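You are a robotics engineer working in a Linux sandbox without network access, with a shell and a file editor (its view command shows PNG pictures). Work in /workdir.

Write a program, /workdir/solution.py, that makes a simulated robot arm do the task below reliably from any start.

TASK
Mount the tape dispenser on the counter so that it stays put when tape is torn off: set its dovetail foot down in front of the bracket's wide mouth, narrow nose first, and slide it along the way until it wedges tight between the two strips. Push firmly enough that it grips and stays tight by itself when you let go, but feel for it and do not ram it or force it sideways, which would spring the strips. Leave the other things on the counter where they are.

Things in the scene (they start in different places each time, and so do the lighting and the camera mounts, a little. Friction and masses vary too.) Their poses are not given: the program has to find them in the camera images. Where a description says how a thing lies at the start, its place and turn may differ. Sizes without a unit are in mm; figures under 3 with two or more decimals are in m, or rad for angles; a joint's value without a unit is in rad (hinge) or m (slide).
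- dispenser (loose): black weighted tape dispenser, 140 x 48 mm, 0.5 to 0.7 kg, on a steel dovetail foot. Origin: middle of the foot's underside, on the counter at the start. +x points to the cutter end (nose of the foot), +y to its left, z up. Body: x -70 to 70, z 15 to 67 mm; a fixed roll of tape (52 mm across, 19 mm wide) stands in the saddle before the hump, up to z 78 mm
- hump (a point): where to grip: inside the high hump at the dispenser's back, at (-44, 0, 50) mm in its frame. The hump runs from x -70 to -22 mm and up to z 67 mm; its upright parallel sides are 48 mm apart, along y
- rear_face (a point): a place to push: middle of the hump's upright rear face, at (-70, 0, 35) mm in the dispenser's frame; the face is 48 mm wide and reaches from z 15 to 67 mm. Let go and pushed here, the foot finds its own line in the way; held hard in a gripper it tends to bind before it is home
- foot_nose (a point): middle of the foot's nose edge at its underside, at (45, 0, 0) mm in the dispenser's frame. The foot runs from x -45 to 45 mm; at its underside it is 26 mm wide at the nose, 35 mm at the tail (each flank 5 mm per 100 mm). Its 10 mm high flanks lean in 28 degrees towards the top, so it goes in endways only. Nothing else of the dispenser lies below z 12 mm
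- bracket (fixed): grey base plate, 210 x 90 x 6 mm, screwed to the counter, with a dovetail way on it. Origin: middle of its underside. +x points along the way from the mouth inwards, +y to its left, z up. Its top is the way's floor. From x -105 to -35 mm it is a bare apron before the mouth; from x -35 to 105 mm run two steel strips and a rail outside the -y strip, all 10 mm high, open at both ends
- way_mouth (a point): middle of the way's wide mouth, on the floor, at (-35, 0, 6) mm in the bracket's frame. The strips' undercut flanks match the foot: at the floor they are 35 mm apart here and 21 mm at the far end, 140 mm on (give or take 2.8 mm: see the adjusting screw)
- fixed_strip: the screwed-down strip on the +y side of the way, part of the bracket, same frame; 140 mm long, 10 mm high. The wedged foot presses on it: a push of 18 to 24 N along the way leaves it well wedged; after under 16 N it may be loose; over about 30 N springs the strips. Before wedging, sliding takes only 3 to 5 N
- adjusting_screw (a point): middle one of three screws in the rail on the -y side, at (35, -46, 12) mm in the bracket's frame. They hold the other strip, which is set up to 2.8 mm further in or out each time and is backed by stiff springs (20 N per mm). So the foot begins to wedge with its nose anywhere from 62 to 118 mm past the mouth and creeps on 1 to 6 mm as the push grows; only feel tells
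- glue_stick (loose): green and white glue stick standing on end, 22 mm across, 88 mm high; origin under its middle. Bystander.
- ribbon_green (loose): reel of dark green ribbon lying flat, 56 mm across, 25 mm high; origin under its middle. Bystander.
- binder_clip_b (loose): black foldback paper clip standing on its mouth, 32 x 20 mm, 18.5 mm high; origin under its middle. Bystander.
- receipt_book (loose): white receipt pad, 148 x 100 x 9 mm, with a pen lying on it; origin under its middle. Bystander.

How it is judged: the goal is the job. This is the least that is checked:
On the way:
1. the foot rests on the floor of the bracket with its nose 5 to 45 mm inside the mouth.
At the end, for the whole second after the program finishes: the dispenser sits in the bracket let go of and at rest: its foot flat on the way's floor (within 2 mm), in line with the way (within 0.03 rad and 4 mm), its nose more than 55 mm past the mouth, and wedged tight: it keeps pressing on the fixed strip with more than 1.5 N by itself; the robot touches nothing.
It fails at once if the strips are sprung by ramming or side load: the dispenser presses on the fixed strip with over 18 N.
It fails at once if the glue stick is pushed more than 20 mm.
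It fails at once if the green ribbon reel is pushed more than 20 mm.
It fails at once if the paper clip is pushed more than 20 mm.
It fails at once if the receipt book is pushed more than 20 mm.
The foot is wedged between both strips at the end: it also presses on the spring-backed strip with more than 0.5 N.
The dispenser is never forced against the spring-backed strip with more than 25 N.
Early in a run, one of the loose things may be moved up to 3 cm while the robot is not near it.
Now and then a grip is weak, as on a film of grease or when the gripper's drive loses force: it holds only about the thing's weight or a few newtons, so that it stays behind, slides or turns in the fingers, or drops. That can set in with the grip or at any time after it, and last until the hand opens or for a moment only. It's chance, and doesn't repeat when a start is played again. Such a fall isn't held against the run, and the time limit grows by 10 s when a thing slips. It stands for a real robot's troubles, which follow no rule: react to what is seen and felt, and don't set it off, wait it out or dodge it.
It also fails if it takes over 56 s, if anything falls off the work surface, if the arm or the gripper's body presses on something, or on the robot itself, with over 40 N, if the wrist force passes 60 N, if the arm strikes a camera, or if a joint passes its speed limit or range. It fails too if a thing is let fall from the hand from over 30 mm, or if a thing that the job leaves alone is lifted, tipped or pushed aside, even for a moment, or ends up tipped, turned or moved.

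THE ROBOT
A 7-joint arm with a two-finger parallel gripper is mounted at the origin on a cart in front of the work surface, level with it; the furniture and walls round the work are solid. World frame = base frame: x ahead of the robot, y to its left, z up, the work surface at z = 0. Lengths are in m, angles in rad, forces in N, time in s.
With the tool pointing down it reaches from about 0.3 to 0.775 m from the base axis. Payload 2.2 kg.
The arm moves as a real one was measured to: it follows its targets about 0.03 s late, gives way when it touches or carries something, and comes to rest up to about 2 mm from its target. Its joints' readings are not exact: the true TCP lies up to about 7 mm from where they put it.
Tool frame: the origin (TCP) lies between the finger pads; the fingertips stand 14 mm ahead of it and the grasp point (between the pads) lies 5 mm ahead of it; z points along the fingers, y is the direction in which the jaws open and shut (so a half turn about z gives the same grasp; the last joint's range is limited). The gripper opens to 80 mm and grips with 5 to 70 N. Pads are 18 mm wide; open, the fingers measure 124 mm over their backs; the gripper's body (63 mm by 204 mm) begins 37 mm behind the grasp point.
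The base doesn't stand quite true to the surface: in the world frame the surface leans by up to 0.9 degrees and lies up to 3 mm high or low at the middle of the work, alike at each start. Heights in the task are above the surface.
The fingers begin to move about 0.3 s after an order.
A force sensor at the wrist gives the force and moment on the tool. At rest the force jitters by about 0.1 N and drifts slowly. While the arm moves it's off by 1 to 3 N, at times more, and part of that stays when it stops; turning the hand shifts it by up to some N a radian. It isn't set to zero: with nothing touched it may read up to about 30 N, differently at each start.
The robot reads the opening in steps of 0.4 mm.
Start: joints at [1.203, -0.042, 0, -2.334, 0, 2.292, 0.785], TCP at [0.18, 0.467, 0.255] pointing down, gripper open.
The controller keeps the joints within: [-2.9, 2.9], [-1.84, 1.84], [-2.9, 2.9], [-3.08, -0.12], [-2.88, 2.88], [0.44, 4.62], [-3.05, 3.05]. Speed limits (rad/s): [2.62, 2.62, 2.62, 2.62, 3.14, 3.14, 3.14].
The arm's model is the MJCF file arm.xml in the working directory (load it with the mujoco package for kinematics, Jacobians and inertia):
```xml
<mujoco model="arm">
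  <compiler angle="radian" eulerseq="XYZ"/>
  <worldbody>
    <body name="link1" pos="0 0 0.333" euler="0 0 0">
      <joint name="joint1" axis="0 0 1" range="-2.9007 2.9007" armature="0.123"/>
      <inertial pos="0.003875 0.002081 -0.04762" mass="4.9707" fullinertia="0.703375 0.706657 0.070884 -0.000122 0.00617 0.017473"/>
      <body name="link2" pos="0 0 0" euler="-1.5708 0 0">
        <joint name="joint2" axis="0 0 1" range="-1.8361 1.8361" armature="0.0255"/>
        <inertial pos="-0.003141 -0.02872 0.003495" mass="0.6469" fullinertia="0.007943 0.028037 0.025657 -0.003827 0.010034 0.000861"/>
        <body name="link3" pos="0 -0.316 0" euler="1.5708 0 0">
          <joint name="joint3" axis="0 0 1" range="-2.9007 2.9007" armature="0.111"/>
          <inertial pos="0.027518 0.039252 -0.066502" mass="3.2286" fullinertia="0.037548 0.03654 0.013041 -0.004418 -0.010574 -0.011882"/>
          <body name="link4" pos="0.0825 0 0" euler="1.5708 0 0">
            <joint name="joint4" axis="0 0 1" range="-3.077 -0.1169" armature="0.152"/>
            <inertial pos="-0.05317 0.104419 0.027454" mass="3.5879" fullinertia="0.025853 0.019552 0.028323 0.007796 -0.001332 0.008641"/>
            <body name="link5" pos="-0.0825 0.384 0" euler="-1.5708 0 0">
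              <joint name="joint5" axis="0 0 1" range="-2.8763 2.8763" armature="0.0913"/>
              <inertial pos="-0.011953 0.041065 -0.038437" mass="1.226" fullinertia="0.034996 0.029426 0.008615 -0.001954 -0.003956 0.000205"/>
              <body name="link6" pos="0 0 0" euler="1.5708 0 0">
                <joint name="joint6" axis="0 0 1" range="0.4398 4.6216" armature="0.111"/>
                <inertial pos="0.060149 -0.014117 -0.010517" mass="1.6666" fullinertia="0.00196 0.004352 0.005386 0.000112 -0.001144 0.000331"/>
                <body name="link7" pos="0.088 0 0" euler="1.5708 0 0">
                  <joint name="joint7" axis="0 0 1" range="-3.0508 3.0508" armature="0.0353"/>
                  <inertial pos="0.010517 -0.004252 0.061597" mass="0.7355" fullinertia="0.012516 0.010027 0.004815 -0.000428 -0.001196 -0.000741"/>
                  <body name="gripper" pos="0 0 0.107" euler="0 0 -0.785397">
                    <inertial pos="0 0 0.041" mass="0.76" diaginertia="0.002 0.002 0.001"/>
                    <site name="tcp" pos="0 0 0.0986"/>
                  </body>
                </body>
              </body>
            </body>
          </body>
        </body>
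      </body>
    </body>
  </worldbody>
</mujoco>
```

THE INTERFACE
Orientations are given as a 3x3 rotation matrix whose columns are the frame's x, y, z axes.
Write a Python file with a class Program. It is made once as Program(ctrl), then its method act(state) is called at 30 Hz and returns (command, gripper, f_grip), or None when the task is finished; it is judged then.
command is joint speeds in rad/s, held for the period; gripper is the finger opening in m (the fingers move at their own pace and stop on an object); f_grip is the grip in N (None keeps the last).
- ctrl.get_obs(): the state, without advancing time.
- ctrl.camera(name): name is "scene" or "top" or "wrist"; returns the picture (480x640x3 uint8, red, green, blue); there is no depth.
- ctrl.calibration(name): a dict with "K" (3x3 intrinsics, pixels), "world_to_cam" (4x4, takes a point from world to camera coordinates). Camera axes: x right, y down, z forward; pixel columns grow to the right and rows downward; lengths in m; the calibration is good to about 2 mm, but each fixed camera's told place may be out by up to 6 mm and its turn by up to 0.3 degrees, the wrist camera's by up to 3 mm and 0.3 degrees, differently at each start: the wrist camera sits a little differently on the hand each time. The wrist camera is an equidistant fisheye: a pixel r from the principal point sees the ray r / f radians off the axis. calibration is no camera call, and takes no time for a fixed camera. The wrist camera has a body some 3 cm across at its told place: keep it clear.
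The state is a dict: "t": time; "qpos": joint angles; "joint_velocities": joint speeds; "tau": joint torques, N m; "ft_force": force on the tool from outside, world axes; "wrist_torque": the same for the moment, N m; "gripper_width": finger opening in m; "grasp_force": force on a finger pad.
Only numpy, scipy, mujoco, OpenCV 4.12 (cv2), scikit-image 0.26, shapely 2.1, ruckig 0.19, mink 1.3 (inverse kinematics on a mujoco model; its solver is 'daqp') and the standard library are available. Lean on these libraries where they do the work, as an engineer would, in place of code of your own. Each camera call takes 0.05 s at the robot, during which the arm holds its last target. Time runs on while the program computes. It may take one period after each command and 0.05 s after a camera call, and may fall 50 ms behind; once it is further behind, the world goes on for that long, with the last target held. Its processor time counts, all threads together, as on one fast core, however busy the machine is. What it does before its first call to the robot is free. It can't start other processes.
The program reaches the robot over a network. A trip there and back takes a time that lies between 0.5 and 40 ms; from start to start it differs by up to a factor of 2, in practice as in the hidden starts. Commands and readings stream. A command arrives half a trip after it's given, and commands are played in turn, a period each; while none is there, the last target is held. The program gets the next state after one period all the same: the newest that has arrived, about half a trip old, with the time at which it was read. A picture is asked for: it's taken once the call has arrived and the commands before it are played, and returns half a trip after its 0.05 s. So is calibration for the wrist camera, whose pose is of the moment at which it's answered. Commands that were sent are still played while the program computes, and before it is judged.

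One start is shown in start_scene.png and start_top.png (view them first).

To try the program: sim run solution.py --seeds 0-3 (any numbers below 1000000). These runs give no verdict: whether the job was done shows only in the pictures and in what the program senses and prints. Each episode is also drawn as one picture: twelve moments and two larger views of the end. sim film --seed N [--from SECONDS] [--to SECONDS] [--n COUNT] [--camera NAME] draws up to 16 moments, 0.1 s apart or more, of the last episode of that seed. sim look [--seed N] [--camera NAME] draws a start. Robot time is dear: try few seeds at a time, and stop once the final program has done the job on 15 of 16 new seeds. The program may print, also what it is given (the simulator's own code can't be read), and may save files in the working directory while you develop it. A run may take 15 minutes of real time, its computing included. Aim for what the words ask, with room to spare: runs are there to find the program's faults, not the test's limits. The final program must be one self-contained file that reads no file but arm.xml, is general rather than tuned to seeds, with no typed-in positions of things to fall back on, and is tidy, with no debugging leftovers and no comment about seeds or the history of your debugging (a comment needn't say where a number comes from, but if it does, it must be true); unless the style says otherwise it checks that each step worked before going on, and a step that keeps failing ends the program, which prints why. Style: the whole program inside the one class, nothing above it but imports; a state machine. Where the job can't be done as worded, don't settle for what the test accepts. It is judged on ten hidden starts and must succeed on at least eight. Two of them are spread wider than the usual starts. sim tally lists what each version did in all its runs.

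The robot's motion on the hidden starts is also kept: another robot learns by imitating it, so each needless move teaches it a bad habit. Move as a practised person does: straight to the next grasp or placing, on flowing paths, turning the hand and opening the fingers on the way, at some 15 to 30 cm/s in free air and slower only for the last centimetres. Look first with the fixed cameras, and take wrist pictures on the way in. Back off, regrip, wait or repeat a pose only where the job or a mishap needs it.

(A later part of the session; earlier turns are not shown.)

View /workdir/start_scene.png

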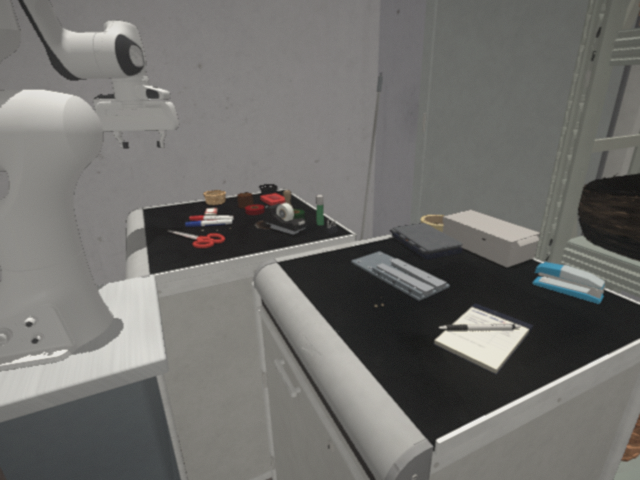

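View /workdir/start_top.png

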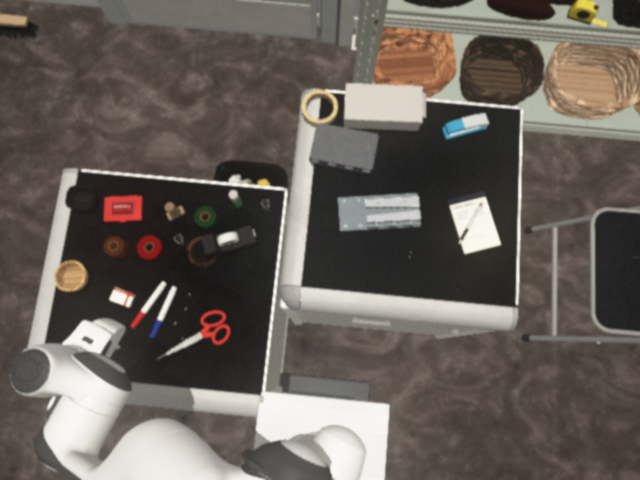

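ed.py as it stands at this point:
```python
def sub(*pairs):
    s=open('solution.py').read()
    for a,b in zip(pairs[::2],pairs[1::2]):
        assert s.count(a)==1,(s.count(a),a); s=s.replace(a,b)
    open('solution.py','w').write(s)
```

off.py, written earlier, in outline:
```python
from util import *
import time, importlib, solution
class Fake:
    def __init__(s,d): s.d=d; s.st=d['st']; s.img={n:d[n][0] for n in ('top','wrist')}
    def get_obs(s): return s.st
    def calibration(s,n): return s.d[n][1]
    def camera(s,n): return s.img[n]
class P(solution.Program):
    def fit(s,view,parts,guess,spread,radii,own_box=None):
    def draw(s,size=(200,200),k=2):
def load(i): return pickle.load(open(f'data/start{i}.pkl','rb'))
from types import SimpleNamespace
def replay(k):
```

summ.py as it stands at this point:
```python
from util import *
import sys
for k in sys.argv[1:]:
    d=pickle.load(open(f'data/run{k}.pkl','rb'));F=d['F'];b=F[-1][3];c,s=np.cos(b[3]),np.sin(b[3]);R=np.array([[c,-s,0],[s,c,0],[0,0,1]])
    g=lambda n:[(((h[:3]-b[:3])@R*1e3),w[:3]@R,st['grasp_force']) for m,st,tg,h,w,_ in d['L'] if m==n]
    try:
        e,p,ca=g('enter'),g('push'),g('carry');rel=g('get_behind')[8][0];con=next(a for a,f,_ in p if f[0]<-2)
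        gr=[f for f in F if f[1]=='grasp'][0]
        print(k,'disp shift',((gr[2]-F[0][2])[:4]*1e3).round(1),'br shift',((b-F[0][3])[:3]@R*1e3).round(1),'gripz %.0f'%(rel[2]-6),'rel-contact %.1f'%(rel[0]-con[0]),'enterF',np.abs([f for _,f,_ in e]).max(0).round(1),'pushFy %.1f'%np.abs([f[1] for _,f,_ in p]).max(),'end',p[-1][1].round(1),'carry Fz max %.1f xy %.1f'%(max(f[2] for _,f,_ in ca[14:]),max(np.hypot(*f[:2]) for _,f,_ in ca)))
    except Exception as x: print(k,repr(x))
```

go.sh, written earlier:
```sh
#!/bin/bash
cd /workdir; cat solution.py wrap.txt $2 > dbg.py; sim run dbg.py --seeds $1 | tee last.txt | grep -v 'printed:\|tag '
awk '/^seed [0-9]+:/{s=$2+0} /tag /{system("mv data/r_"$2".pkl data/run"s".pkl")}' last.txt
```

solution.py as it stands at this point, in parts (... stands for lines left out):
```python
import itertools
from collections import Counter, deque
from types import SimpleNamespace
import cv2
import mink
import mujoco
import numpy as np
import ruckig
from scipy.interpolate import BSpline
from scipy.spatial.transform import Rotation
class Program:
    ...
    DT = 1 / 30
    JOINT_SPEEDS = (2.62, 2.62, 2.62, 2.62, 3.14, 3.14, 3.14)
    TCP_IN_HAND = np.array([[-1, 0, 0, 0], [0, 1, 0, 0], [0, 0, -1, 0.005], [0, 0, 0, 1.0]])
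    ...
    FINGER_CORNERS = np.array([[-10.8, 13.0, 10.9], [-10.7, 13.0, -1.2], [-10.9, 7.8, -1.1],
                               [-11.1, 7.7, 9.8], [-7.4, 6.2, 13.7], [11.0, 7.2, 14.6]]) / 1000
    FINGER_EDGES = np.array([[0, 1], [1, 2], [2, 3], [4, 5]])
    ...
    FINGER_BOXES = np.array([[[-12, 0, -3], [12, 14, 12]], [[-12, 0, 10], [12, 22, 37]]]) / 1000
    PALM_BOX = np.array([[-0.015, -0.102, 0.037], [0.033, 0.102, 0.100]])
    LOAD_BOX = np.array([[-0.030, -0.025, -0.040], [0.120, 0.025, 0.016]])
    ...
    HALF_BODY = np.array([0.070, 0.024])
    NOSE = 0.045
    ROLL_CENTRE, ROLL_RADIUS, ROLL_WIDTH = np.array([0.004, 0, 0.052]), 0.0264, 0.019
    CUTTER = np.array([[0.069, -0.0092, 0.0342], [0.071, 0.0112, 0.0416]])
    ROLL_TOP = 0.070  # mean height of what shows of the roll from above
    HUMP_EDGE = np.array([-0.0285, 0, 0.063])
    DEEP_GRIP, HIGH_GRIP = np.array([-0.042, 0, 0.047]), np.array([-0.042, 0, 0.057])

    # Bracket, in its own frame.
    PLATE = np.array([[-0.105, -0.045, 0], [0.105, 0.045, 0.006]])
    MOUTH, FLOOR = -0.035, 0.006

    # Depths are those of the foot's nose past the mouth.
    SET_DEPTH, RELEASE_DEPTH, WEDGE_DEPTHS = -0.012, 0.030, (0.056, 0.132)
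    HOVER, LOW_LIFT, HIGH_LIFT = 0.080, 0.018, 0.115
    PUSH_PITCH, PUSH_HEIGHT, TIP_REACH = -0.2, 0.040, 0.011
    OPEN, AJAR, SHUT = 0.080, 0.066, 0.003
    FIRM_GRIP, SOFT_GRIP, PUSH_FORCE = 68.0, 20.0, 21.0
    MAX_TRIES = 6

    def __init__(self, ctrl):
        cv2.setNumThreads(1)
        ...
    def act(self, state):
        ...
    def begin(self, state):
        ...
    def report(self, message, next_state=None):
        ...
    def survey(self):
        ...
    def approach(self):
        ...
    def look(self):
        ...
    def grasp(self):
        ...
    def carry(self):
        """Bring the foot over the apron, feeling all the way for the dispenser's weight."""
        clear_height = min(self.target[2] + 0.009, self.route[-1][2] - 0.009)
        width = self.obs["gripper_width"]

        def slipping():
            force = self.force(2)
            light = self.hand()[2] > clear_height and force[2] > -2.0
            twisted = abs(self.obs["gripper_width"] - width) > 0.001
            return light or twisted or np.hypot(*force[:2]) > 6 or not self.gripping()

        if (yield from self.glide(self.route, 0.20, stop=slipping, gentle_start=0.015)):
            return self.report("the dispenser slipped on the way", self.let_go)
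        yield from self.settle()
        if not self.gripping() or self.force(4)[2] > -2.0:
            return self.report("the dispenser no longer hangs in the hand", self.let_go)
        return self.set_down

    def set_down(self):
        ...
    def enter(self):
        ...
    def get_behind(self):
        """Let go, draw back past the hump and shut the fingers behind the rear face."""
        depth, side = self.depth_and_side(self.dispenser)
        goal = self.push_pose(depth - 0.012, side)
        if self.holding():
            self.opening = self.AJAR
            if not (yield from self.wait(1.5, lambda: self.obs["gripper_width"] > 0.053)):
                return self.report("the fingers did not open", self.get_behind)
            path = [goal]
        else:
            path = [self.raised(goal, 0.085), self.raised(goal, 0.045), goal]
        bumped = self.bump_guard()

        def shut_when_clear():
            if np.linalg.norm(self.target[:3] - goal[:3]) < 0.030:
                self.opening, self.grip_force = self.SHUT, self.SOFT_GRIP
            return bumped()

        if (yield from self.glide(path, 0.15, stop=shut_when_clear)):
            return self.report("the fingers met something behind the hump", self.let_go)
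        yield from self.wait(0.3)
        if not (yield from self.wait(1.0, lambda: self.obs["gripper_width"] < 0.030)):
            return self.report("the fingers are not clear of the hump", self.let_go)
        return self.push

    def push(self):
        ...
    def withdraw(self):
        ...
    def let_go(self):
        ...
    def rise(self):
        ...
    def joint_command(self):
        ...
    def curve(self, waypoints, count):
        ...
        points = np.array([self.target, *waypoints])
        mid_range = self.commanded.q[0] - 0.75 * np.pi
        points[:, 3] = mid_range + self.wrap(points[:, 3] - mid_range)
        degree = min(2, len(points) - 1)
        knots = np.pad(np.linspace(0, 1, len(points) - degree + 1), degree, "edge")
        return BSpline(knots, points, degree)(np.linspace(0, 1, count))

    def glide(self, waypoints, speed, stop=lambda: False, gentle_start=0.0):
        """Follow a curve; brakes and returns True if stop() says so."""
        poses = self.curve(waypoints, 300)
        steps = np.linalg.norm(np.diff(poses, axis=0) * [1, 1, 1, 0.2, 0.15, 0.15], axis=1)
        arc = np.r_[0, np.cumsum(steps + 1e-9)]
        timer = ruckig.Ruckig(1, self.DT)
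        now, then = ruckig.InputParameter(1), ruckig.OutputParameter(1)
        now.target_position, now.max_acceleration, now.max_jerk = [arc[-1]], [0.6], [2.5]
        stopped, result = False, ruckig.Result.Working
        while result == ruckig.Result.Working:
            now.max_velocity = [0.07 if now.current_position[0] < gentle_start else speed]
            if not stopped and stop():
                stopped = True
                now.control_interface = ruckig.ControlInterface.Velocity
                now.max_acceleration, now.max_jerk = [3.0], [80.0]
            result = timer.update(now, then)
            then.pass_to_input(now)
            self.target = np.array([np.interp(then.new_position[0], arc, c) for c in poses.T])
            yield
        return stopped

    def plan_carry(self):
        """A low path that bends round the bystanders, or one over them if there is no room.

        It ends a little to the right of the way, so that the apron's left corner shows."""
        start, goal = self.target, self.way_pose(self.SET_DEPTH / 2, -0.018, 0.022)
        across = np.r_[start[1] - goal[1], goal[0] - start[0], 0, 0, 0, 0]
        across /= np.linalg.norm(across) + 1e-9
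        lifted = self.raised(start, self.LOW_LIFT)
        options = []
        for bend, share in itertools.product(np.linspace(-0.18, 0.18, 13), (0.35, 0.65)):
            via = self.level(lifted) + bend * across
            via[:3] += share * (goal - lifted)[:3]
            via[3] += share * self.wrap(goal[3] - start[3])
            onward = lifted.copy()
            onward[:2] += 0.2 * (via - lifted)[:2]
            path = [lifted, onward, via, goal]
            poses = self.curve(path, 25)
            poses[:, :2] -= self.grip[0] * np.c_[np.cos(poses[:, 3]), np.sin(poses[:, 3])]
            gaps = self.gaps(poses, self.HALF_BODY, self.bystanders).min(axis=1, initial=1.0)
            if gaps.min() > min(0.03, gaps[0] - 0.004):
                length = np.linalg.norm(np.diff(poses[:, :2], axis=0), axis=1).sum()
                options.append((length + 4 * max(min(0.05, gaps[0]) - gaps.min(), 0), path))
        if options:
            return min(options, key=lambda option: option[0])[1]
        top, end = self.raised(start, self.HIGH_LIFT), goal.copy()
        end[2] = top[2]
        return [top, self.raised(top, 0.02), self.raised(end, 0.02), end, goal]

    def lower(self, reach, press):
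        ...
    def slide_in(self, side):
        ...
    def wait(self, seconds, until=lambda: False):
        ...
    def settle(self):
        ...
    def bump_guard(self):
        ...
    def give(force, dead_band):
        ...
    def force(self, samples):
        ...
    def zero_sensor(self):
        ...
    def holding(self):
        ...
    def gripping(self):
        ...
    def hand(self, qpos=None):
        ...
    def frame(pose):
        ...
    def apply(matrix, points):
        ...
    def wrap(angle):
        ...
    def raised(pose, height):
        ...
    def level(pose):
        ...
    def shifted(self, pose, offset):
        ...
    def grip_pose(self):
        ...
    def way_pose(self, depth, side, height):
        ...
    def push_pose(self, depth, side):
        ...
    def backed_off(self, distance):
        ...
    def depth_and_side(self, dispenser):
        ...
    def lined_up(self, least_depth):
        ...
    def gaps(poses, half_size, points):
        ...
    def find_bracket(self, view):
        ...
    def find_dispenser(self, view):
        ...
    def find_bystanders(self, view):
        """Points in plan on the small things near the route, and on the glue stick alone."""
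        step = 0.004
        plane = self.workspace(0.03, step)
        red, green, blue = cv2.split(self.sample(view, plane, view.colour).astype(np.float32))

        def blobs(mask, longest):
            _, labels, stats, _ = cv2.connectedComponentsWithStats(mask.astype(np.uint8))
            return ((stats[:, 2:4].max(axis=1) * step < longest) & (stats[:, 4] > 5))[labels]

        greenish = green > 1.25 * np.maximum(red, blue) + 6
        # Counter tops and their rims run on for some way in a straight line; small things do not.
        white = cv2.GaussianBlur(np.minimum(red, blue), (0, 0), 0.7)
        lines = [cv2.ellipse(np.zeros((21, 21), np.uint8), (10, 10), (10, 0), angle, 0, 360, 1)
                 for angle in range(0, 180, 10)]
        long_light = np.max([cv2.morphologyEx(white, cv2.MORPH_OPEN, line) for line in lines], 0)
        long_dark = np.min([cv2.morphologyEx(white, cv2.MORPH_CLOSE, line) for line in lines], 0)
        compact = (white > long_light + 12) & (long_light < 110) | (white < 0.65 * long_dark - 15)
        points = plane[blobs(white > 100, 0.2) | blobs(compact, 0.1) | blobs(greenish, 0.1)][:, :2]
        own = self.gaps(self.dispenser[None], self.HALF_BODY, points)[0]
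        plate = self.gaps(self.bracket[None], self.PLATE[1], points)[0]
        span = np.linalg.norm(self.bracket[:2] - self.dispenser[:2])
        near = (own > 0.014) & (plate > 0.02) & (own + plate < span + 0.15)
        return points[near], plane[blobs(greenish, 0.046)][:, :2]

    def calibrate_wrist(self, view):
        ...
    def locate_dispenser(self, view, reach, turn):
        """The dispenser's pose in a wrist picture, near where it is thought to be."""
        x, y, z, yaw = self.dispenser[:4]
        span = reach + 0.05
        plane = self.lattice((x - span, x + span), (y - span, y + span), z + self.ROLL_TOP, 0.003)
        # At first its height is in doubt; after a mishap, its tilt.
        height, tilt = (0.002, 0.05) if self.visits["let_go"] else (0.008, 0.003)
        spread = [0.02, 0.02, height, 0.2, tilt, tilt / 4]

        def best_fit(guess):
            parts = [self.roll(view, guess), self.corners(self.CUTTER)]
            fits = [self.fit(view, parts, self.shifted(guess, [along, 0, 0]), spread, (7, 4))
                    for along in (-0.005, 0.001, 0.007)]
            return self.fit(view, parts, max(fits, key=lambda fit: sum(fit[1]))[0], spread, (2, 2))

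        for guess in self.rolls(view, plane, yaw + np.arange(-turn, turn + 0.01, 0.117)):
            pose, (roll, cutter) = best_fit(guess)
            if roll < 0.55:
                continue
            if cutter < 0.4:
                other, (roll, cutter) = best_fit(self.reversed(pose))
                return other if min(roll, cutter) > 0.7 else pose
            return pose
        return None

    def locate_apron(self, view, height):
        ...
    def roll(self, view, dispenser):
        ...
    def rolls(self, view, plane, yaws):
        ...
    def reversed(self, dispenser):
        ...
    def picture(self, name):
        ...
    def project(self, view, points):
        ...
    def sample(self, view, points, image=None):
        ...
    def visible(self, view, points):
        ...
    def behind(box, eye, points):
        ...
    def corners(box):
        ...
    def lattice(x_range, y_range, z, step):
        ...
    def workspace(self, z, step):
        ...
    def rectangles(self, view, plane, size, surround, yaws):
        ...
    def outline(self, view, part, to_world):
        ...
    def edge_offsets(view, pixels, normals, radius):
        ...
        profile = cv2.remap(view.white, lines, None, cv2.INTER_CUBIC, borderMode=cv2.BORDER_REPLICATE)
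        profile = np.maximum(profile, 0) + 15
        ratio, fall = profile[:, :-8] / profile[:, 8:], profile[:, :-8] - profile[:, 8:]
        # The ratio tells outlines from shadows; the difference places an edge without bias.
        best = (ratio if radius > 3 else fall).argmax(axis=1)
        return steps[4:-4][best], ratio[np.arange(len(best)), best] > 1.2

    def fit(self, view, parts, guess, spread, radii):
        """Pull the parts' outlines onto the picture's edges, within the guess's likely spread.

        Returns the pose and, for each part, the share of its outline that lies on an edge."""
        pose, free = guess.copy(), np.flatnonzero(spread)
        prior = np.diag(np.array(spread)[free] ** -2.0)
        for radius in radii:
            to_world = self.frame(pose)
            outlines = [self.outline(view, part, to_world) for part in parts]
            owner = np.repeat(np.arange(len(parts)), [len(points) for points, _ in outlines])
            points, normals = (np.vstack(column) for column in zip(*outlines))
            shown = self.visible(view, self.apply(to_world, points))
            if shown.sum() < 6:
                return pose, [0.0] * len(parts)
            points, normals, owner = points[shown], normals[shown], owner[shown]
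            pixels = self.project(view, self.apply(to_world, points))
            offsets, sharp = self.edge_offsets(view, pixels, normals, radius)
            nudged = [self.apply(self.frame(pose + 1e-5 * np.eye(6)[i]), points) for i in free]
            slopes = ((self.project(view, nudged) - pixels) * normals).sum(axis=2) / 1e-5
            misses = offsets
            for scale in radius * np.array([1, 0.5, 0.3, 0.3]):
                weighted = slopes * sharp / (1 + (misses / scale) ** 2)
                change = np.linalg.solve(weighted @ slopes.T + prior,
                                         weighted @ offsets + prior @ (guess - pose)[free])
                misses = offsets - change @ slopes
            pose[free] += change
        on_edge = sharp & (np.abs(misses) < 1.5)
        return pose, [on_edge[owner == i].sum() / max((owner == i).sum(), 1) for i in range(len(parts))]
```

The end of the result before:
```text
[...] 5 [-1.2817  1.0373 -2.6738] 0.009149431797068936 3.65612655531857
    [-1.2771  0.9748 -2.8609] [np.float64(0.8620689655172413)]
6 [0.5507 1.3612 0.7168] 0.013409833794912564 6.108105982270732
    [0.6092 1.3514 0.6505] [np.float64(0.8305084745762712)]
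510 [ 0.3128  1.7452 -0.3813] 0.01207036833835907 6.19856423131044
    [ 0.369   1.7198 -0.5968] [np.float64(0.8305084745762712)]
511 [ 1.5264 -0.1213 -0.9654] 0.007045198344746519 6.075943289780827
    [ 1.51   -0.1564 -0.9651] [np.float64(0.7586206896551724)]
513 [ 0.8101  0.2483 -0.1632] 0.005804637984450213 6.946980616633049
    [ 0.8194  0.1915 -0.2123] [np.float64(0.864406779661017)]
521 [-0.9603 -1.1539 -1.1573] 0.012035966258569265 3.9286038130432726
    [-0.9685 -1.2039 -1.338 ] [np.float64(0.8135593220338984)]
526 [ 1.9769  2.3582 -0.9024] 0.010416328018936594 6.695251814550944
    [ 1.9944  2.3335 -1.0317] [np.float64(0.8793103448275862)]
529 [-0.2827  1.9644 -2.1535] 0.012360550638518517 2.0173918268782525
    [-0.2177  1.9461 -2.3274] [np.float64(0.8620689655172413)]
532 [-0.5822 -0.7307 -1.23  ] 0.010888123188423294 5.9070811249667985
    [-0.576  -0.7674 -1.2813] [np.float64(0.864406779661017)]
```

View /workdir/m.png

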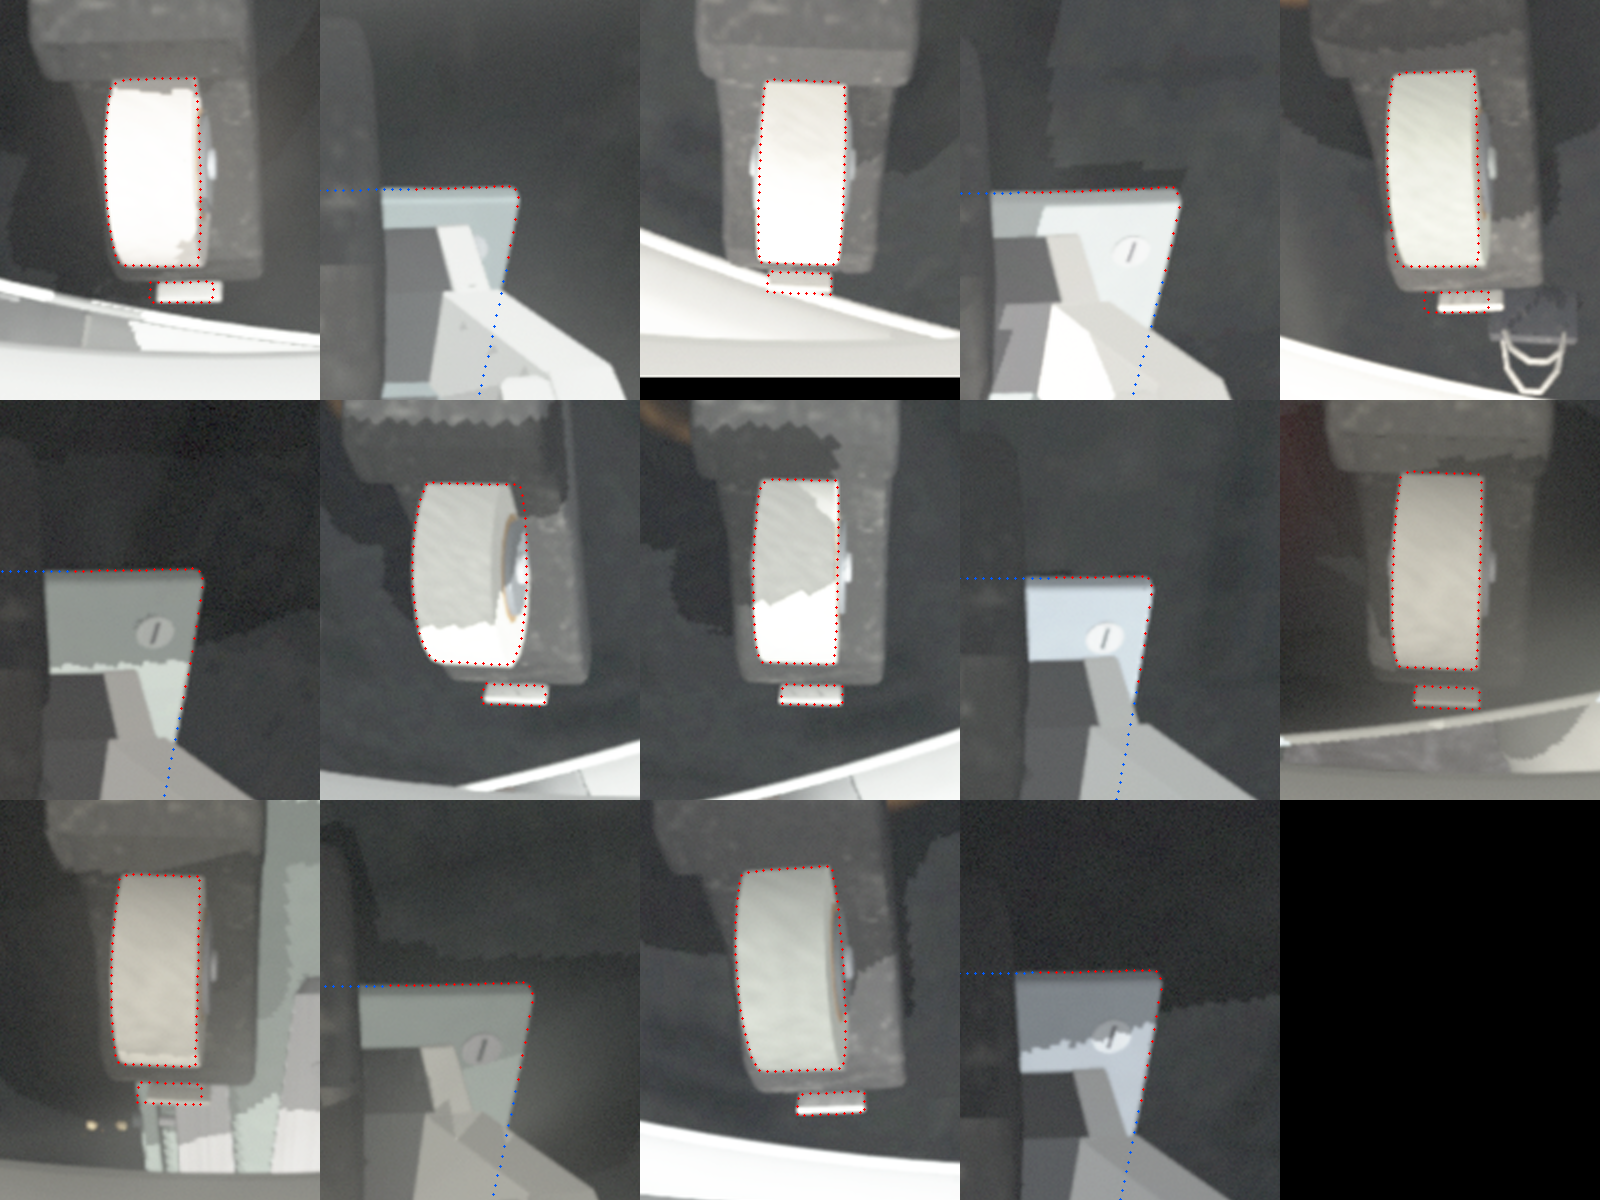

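```bash
cd /workdir; python3 - <<'E'
from ed import sub
sub(", stop=lambda: False, gentle_start=0.0):",", stop=lambda: False):",", gentle_start=0.015","",
'"""Follow a curve; brakes and returns True if stop() says so."""','"""Follow a curve, slower in its bends; brakes and returns True if stop() says so."""',
'''        steps = np.linalg.norm(np.diff(poses, axis=0) * [1, 1, 1, 0.2, 0.15, 0.15], axis=1)
        arc = np.r_[0, np.cumsum(steps + 1e-9)]
''','''        moves = np.diff(poses, axis=0) * [1, 1, 1, 0.2, 0.15, 0.15]
        steps = np.linalg.norm(moves, axis=1) + 1e-9
        arc = np.r_[0, np.cumsum(steps)]
        bends = np.linalg.norm(np.gradient(moves / steps[:, None], axis=0), axis=1) / steps
        bend_speeds = np.clip(np.sqrt(0.6 / (bends + 1e-9)), 0.05, speed)
''',
"            now.max_velocity = [0.07 if now.current_position[0] < gentle_start else speed]\n",
'''            distances = np.abs(arc[1:] - now.current_position[0])
            now.max_velocity = [min(speed, np.sqrt(bend_speeds ** 2 + 0.6 * distances).min())]
''',
'''        return [top, self.raised(top, 0.02), self.raised(end, 0.02), end, goal]''','''        return [top, self.raised(top, 0.06), self.raised(end, 0.06), end, goal]''',
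"top, end = self.raised(start, self.HIGH_LIFT), goal.copy()","top, end = self.raised(start, self.HIGH_LIFT - 0.06), goal.copy()",
"0.018, 0.115","0.018, 0.125",
"            if gaps.min() > min(0.03, gaps[0] - 0.004):","            at_ends = min(gaps[0], gaps[-1])\n            if gaps.min() > min(0.03, at_ends - 0.004):","min(0.05, gaps[0])","min(0.05, at_ends)",
"white < 0.65 * long_dark - 15","white < 0.45 * long_dark - 20","-0.2, 0.040, 0.011","-0.2, 0.040, 0.009",
'''            fits = [self.fit(view, parts, self.shifted(guess, [along, 0, 0]), spread, (7, 4))
                    for along in (-0.005, 0.001, 0.007)]
            return self.fit(view, parts, max(fits, key=lambda fit: sum(fit[1]))[0], spread, (2, 2))
''','''            fits = [self.fit(view, parts, self.shifted(guess, [along, 0, 0]), spread, (7, 4))
                    for along in (-0.002, 0.005, 0.012)]
            rough, _ = max(fits, key=lambda fit: sum(fit[1]))
            fits = [self.fit(view, parts, rough + [0, 0, 0, twist, 0, 0], spread, (4, 2, 2))
                    for twist in (0, -0.05, 0.05)]
            return max(fits, key=lambda fit: sum(fit[1]))
''',
"self.push_pose(depth - 0.012, side)","self.push_pose(depth - 0.014, side)")
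E
cat > t9.py <<'E'
from off import *
import sys
for k in sys.argv[1:]:
    d,p=replay(k);v=[v for v in d['V'] if v[0]=='look'][0];t=time.process_time();r=p.locate_dispenser(setv(p,v),.06,.35);t=time.process_time()-t
    print(k,((r-[f for f in d['F'] if f[1]=='grasp'][0][2])*1e3)[:4].round(1),round(r[2]*1e3,1),len(p.fits),np.array(max((f[1] for f in p.fits[-3:]),key=sum)),round(t,3))
E
OMP_NUM_THREADS=1 python3 t9.py 0 1 2 3 4 5 6 7 510 511 513 521 526 529 532; sed -n 95,300p solution.py
```

```text
0 [-1.  -1.  -1.3  3.5] 0.8 6 [0.8788 1.    ] 0.035
1 [-0.1 -0.4 -0.3  0.1] 6.2 6 [1.     0.9524] 0.032
2 [-0.1 -0.1  0.3 -0.4] 6.2 12 [0.8 0. ] 0.052
3 [-0.  -0.5 -0.4 -0.2] 5.8 6 [0.9714 1.    ] 0.032
4 [-0.  -0.5 -0.5  0.3] 5.6 6 [1. 1.] 0.033
5 [-0.1 -0.1 -0.1 -0.9] 3.6 6 [1. 1.] 0.032
6 [-0.  -0.4 -0.3 -4.1] 5.8 6 [1.     0.8636] 0.031
7 [-0.4 -1.  -1.  -9.8] 5.0 6 [0.7941 1.    ] 0.032
510 [ 0.2 -0.4 -0.3  0.9] 5.9 6 [0.9077 0.7143] 0.033
511 [ 0.6  0.6  0.4 53.2] 6.5 6 [0.8088 1.    ] 0.032

    def begin(self, state):
        if state is None:
            return None
        self.visits[state.__name__] += 1
        if self.visits[state.__name__] > self.MAX_TRIES:
            return self.report(f"giving up: step '{state.__name__}' was tried too often")
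        return state()

    def report(self, message, next_state=None):
        print(f"{self.obs['t']:.1f} s: {message}")
        return next_state

    # ------------------------------------------------------------------ states

    def survey(self):
        """Find everything from above, and the wrist camera's true place from the fingers."""
        view = self.picture("top")
        self.bracket, self.dispenser = self.find_bracket(view), self.find_dispenser(view)
        if self.bracket is None or self.dispenser is None:
            yield
            return self.report("cannot see both the bracket and the dispenser", self.survey)
        self.bystanders, glue_stick = self.find_bystanders(view)
        # The glue stick is as tall as the gripper's body is high in a deep grip.
        if (self.gaps(self.grip_pose()[None], self.PALM_BOX[1], glue_stick) < 0.035).any():
            self.grip = self.HIGH_GRIP
        self.calibrate_wrist(self.picture("wrist"))
        return self.approach

    def approach(self):
        """Fly to just above the hump."""
        hover = self.raised(self.level(self.grip_pose()), self.HOVER)
        over = self.raised(hover, 0.5 * max(self.target[2] - hover[2], 0))
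        yield from self.glide([over, hover], 0.30)
        return self.look

    def look(self):
        """Take a close look at the dispenser, from higher up if it is not in sight."""
        for rise, reach, turn in ((0, 0.06, 0.35), (0.07, 0.13, 1.0), (0.09, 0.2, 1.6)):
            if rise:
                yield from self.glide([self.raised(self.target, rise)], 0.2)
            yield from self.settle()
            seen = self.locate_dispenser(self.picture("wrist"), reach, turn)
            if seen is not None:
                break
        else:
            return self.report("giving up: no upright dispenser in sight")
        self.dispenser = seen
        miss = self.grip_pose() - self.target
        if rise or np.hypot(*miss[:2]) > 0.05 or abs(self.wrap(miss[3])) > 0.6:
            return self.approach
        if not self.visits["grasp"]:
            self.counter_height = self.bracket[2] = seen[2]
        return self.get_behind if self.lined_up(0.010) else self.grasp

    def grasp(self):
        goal, self.opening = self.grip_pose(), self.AJAR
        path = [self.raised(goal, 0.055), self.raised(goal, 0.025), goal]
        if (yield from self.glide(path, 0.15, stop=self.bump_guard())):
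            return self.report("the fingers met something above the hump", self.rise)
        self.opening, self.grip_force = 0.0, self.FIRM_GRIP
        self.route = self.plan_carry()
        yield from self.wait(0.3)
        self.zero_sensor()
        yield from self.wait(1.0, self.gripping)
        yield from self.wait(0.07)
        if not self.gripping():
            return self.report("no firm grip on the hump", self.let_go)
        if not self.lined_up(-0.025):
            return self.carry
        self.grip_force = self.SOFT_GRIP
        return self.enter

    def carry(self):
        """Bring the foot over the apron, feeling all the way for the dispenser's weight."""
        clear_height = min(self.target[2] + 0.009, self.route[-1][2] - 0.009)
        width = self.obs["gripper_width"]

        def slipping():
            force = self.force(2)
            light = self.hand()[2] > clear_height and force[2] > -2.0
            twisted = abs(self.obs["gripper_width"] - width) > 0.001
            return light or twisted or np.hypot(*force[:2]) > 6 or not self.gripping()

        if (yield from self.glide(self.route, 0.20, stop=slipping)):
            return self.report("the dispenser slipped on the way", self.let_go)
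        yield from self.settle()
        if not self.gripping() or self.force(4)[2] > -2.0:
            return self.report("the dispenser no longer hangs in the hand", self.let_go)
        return self.set_down

    def set_down(self):
        """Line up on the apron's corner and lower the foot until it lies flat."""
        view = self.picture("wrist")
        seen = self.locate_apron(view, self.bracket[2])
        if seen is None:
            self.report("cannot see the apron's corner")
            yield from self.glide([self.shifted(self.target, [0.004, -0.02, 0.01])], 0.15)
            yield from self.settle()
            return self.set_down
        self.bracket = seen
        path = [self.way_pose(self.SET_DEPTH, 0, height) for height in (0.017, 0.009)]
        yield from self.glide(path, 0.10, stop=lambda: self.force(1)[2] > 0)
        landed = yield from self.lower(0.025, press=2)
        if not landed or not self.holding():
            return self.report("the foot did not land on the apron", self.let_go)
        # The touch tells the floor's height, which fixes the corner along its line of sight.
        height = self.hand()[2] - self.grip[2] - self.FLOOR
        seen = self.locate_apron(view, height)
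        if seen is None or abs(height - self.counter_height) > 0.012:
            return self.report("the dispenser has shifted in the fingers", self.let_go)
        self.bracket, self.way_measured = seen, True
        return self.enter

    def enter(self):
        """Slide the nose into the mouth in a soft grip; if it meets a strip's end, step aside."""
        for side in (0, 0.004, -0.004, 0.008, -0.008):
            if side:
                yield from self.glide([self.shifted(self.target, [-0.008, 0, 0]),
                                       self.way_pose(self.SET_DEPTH / 2, side, 0)], 0.05)
            depth = yield from self.slide_in(side)
            if not self.gripping():
                return self.report("the grip gave way while sliding", self.let_go)
            if depth > 0.015:
                self.dispenser = self.shifted(self.hand(), -self.grip)
                return self.get_behind
            self.report("the nose caught at the mouth")
        return self.let_go

    def get_behind(self):
        """Let go, draw back past the hump and shut the fingers behind the rear face."""
        depth, side = self.depth_and_side(self.dispenser)
        goal = self.push_pose(depth - 0.014, side)
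        if self.holding():
            self.opening = self.AJAR
            if not (yield from self.wait(1.5, lambda: self.obs["gripper_width"] > 0.053)):
                return self.report("the fingers did not open", self.get_behind)
            path = [goal]
        else:
            path = [self.raised(goal, 0.085), self.raised(goal, 0.045), goal]
        bumped = self.bump_guard()

        def shut_when_clear():
            if np.linalg.norm(self.target[:3] - goal[:3]) < 0.030:
                self.opening, self.grip_force = self.SHUT, self.SOFT_GRIP
            return bumped()

        if (yield from self.glide(path, 0.15, stop=shut_when_clear)):
            return self.report("the fingers met something behind the hump", self.let_go)
        yield from self.wait(0.3)
        if not (yield from self.wait(1.0, lambda: self.obs["gripper_width"] < 0.030)):
            return self.report("the fingers are not clear of the hump", self.let_go)
        return self.push

    def push(self):
        """Push along the way, ever slower as the force grows, until the foot is wedged."""
        self.zero_sensor()
        heading = self.frame(self.bracket)[:3, :3]
        speed, firm = 0.0, 0
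        for _ in range(round(10 / self.DT)):
            force = self.force(2) @ heading
            lacking = self.PUSH_FORCE + force[0]
            behind = [self.HALF_BODY[0] + self.TIP_REACH, 0, -self.PUSH_HEIGHT]
            self.dispenser = self.shifted(self.level(self.hand()), behind)
            depth, _ = self.depth_and_side(self.dispenser)
            firm = firm + 1 if lacking < 0.3 else 0
            jammed = depth < 0.045 and lacking < 7
            if firm >= 4 or jammed or depth > self.WEDGE_DEPTHS[1]:
                break
            speed = min(speed + 0.3 * self.DT, 0.0025 * (lacking + 0.8), 0.05)
            self.target[:3] += heading @ [speed, *self.give(force[1:], 1.5)] * self.DT
            yield
        self.pushed = -self.force(4) @ heading[:, 0]
        if firm < 4 or depth < self.WEDGE_DEPTHS[0]:
            yield from self.glide([self.backed_off(0.02)], 0.08)
            return self.report(f"not wedged: {self.pushed:.0f} N at {depth * 1000:.0f} mm",
                               self.rise)
        return self.withdraw

    def withdraw(self):
        yield from self.glide([self.backed_off(0.04), self.raised(self.backed_off(0.045), 0.03)], 0.15)
        depth, _ = self.depth_and_side(self.dispenser)
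        return self.report(f"wedged with {self.pushed:.1f} N, nose {depth * 1000:.0f} mm in")

    def let_go(self):
        """After a mishap: stand the dispenser down if it is still in the fingers, and open."""
        yield from self.lower(self.target[2] - self.counter_height - self.grip[2] + 0.004, press=6)
        self.dispenser = self.shifted(self.level(self.hand()), -self.grip)
        on_plate = self.gaps(self.bracket[None], self.PLATE[1], self.dispenser[None, :2]).item() == 0
        self.dispenser[2] = self.bracket[2] + self.FLOOR if on_plate else self.counter_height
        self.opening = self.OPEN
        for _ in range(round(1.5 / self.DT)):
            if self.obs["gripper_width"] > 0.066:
                break
            # Fingertips that rest on the dispenser would pull it over as they part.
            if not self.holding() and max(self.force(1)[2], self.force(6)[2]) > 2:
                self.target[2] += 0.06 * self.DT
            yield
        return self.rise

    def rise(self):
        above = self.level(self.target)
        above[2] = self.dispenser[2] + self.grip[2] + self.HOVER
        self.opening = self.OPEN
        yield from self.glide([above], 0.2)
        yield from self.wait(1.0, lambda: self.obs["gripper_width"] > 0.075)
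Traceback (most recent call last):
  File "/workdir/t9.py", line 5, in <module>
    print(k,((r-[f for f in d['F'] if f[1]=='grasp'][0][2])*1e3)[:4].round(1),round(r[2]*1e3,1),len(p.fits),np.array(max((f[1] for f in p.fits[-3:]),key=sum)),round(t,3))
              ~^~~~~~~~~~~~~~~~~~~~~~~~~~~~~~~~~~~~~~~~~~~
TypeError: unsupported operand type(s) for -: 'NoneType' and 'float'
```

```bash
cd /workdir; python3 - <<'E'
from ed import sub
s=open('solution.py').read()
a=s.index("            fits = [self.fit(view, parts, self.shifted(guess");b=s.index("\n        for guess in self.rolls(view, plane")
s=s[:a]+'''            return self.fit(view, parts, self.snap(view, parts, guess), spread, (5, 4, 2, 2))
'''+s[b:]
open('solution.py','w').write(s)
sub('''    def fit(self, view''','''    def pixel_rates(self, view, pose, points, axes):
        """Where a thing's points appear, and how that changes along the given axes of its pose."""
        poses = [pose, *(pose + 1e-5 * np.eye(6)[axes])]
        pixels = self.project(view, [self.apply(self.frame(p), points) for p in poses])
        return pixels[0], (pixels[1:] - pixels[0]) / 1e-5

    def snap(self, view, parts, guess):
        """The pose on a grid round the guess whose outlines have the most contrast."""
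        outlines = [self.outline(view, part, self.frame(guess)) for part in parts]
        points, normals = (np.vstack(column) for column in zip(*outlines))
        pixels, rates = self.pixel_rates(view, guess, points, [0, 1, 3])
        shifts, turns = np.linspace(-0.015, 0.015, 21), np.linspace(-0.18, 0.18, 11)
        changes = np.stack(np.meshgrid(shifts, shifts, turns), axis=-1).reshape(-1, 3)
        moved = pixels + np.tensordot(changes, rates, 1)
        inner, outer = (cv2.remap(view.white, np.float32(moved + side * normals), None,
                                  cv2.INTER_LINEAR) + 15 for side in (-3, 3))
        x, y, yaw = changes[np.clip(inner / outer, 1, 2).sum(axis=1).argmax()]
        return guess + [x, y, 0, yaw, 0, 0]

    def fit(self, view''',
'''            pixels = self.project(view, self.apply(to_world, points))
            offsets,''','''            pixels, rates = self.pixel_rates(view, pose, points, free)
            offsets,''',
'''            nudged = [self.apply(self.frame(pose + 1e-5 * np.eye(6)[i]), points) for i in free]
            slopes = ((self.project(view, nudged) - pixels) * normals).sum(axis=2) / 1e-5
            misses = offsets
''','''            slopes, misses = (rates * normals).sum(axis=2), offsets
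''')
E
sed -i 's/np.array(max((f\[1\] for f in p.fits\[-3:\]),key=sum))/np.array(p.fits[0][1])/; s/v=\[v for v in d\[.V.\] if v\[0\]==.look.\]\[0\];/v=[v for v in d["V"] if v[0]=="look"][int(__import__("os").environ["J"])];/' t9.py
J=0 OMP_NUM_THREADS=1 python3 t9.py 0 1 2 3 4 5 6 7 510 511 513 521 526 529 532;J=-1 OMP_NUM_THREADS=1 python3 t9.py 0 1 2 3 4 6 7 513 521
cat > inj2.txt <<'E'

Logged = Program
class Program(Logged):
    off=False; cut=False
    def begin(s,st):
        if st==s.enter and not s.off and s.tag!=50313:
            s.off=True; s.bracket=s.shifted(s.bracket,[0,.0065 if s.tag==49184 else -.0065,0])
        return super().begin(st)
    def act(s,st):
        if s.tag==50313 and s.name=='enter' and s.depth_and_side(s.shifted(s.hand(),-s.grip))[0]>.016: st=dict(st,grasp_force=3.)
        return super().act(st)
E
bash go.sh 1-3 inj2.txt; python3 summ.py 1 2 3; bash go.sh 511; python3 summ.py 511
```

```text
0 [-1.2 -1.3 -1.5  3.3] 0.6 1 [0.8485 0.9524] 0.053
1 [-0.1 -0.5 -0.4  1.2] 6.1 1 [1.     0.9524] 0.043
2 [-0.5 -1.  -0.6  0.5] 5.3 2 [0.9577 0.1364] 0.063
3 [ 0.  -0.7 -0.7  0. ] 5.5 1 [0.9571 1.    ] 0.044
4 [-0.  -0.8 -0.7  0.6] 5.5 1 [1. 1.] 0.045
5 [-0.3 -0.5 -0.6 -0. ] 3.1 1 [1. 1.] 0.042
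6 [ 0.  -0.5 -0.4 -3.1] 5.7 1 [1.     0.8636] 0.053
7 [-0.3 -1.1 -1.  -2.6] 5.0 1 [0.75 1.  ] 0.051
510 [ 0.2 -0.4 -0.3  0.5] 5.9 1 [0.9077 0.6667] 0.063
511 [ 0.7  0.6  0.4 53.6] 6.5 1 [0.7826 1.    ] 0.061
513 [ 0.5  0.1  0.7 11.1] 7.6 1 [0.8806 1.    ] 0.057
521 [-0.4 -1.1 -0.9 -0. ] 3.0 1 [0.9706 0.9524] 0.06
526 [ 0.  -0.2 -0.2  0.2] 6.5 1 [0.8194 1.    ] 0.06
529 [ 0.6 -9.9 -8.8 36. ] -6.8 1 [0.7619 0.85  ] 0.068
532 [-0.  -0.1 -0.1  0.6] 5.8 1 [0.806 1.   ] 0.07
0 [  -37.5  -104.5     3.6 -6213.1] 5.7 1 [0.8026 1.    ] 0.067
1 [   13.5   -28.3     0.6 -6350.8] 7.1 1 [0.8209 0.8095] 0.058
2 [   54.8   -66.3     0.8 -6725.9] 6.6 2 [1. 0.] 0.099
3 [   12.8  -107.8     0.7 -6377.8] 6.9 1 [0.8696 1.    ] 0.057
4 [  161.3  -282.1    10.2 -7092.8] 16.3 2 [0.9444 0.0455] 0.089
6 [   99.1  -132.3    -0.3 -6524.1] 5.8 1 [1. 1.] 0.06
7 [  116.8  -299.6     5.5 -6462.2] 11.5 3 [0.3012 0.2273] 0.125
513 [   -2.4    -2.4    -3.3 -6291.3] 3.6 1 [0.8438 1.    ] 0.055
521 [  209.8  -342.6     5.2 -6340.1] 9.1 1 [0.9091 0.6667] 0.054
seed 1: ran (22.02 s, 0.3 s of it while the program computed)
  peaks (forces smoothed over 0.04 s; joint_speed as a share of its limit): {'wrist_N': 21.3, 'joint_speed': 0.42}
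    4.4 s: the dispenser slipped on the way
    11.8 s: the nose caught at the mouth
    12.9 s: the nose caught at the mouth
    20.7 s: wedged with 20.9 N, nose 96 mm in
    approach@0.0 look@2.5 grasp@2.5 carry@4.2 let_go@4.4 rise@5.3 look@6.3 grasp@6.3 carry@8.0 set_down@9.9 enter@11.1 get_behind@14.6 push@16.3 withdraw@19.8 end@20.7
seed 2: ran (15.79 s, 0.15 s of it while the program computed)
  peaks (forces smoothed over 0.04 s; joint_speed as a share of its limit): {'wrist_N': 20.98, 'joint_speed': 0.26}
    14.5 s: wedged with 20.8 N, nose 76 mm in
    approach@0.0 look@2.3 grasp@2.3 carry@4.0 set_down@6.3 enter@7.6 get_behind@8.8 push@10.5 withdraw@13.5 end@14.5
seed 3: ran (18.62 s, 0.34 s of it while the program computed)
  peaks (forces smoothed over 0.04 s; joint_speed as a share of its limit): {'wrist_N': 21.35, 'joint_speed': 0.38}
    9.2 s: the grip gave way while sliding
    17.3 s: wedged with 20.9 N, nose 96 mm in
    approach@0.0 look@2.4 grasp@2.4 carry@4.1 set_down@6.7 enter@8.1 let_go@9.2 rise@9.9 look@10.9 get_behind@10.9 push@13.3 withdraw@16.4 end@17.3
seed 1 drawn, picture: /workdir/pics/film_38_1.png
seed 2 drawn, picture: /workdir/pics/film_38_2.png
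seed 3 drawn, picture: /workdir/pics/film_38_3.png
3 run
1 disp shift [ 4.9 -6.9  5.7 15.7] br shift [11.4 13.5  5.6] gripz 47 rel-contact 37.5 enterF [12.1  5.6  5.3] pushFy 3.6 end [-20.9  -2.5   1.7] carry Fz max -3.6 xy 2.5
2 disp shift [10.5  8.7  5.  -3. ] br shift [ 3.6 -6.8  4.7] gripz 49 rel-contact 39.6 enterF [10.   5.7  2.5] pushFy 2.7 end [-20.9   2.1  -0.6] carry Fz max -3.3 xy 3.2
3 disp shift [ 0.8  4.6  5.6 29.1] br shift [-3.2  5.3  4.8] gripz 127 rel-contact 35.5 enterF [4.4 3.3 2.7] pushFy 3.3 end [-20.9  -2.9   1.8] carry Fz max -2.9 xy 3.0
seed 511: ran (18.61 s, 0.24 s of it while the program computed)
  peaks (forces smoothed over 0.04 s; joint_speed as a share of its limit): {'wrist_N': 21.01, 'joint_speed': 0.34}
    17.3 s: wedged with 20.8 N, nose 90 mm in
    approach@0.0 look@2.6 grasp@2.6 carry@4.4 set_down@8.8 enter@10.1 get_behind@11.3 push@13.0 withdraw@16.4 end@17.3
seed 511 drawn, picture: /workdir/pics/film_39_511.png
1 run
511 disp shift [-0.1  5.6  6.6 82.5] br shift [-3.   6.5  5.4] gripz 57 rel-contact 37.4 enterF [4.  2.9 2.2] pushFy 3.8 end [-20.8  -2.4   1.7] carry Fz max -4.2 xy 2.4
```

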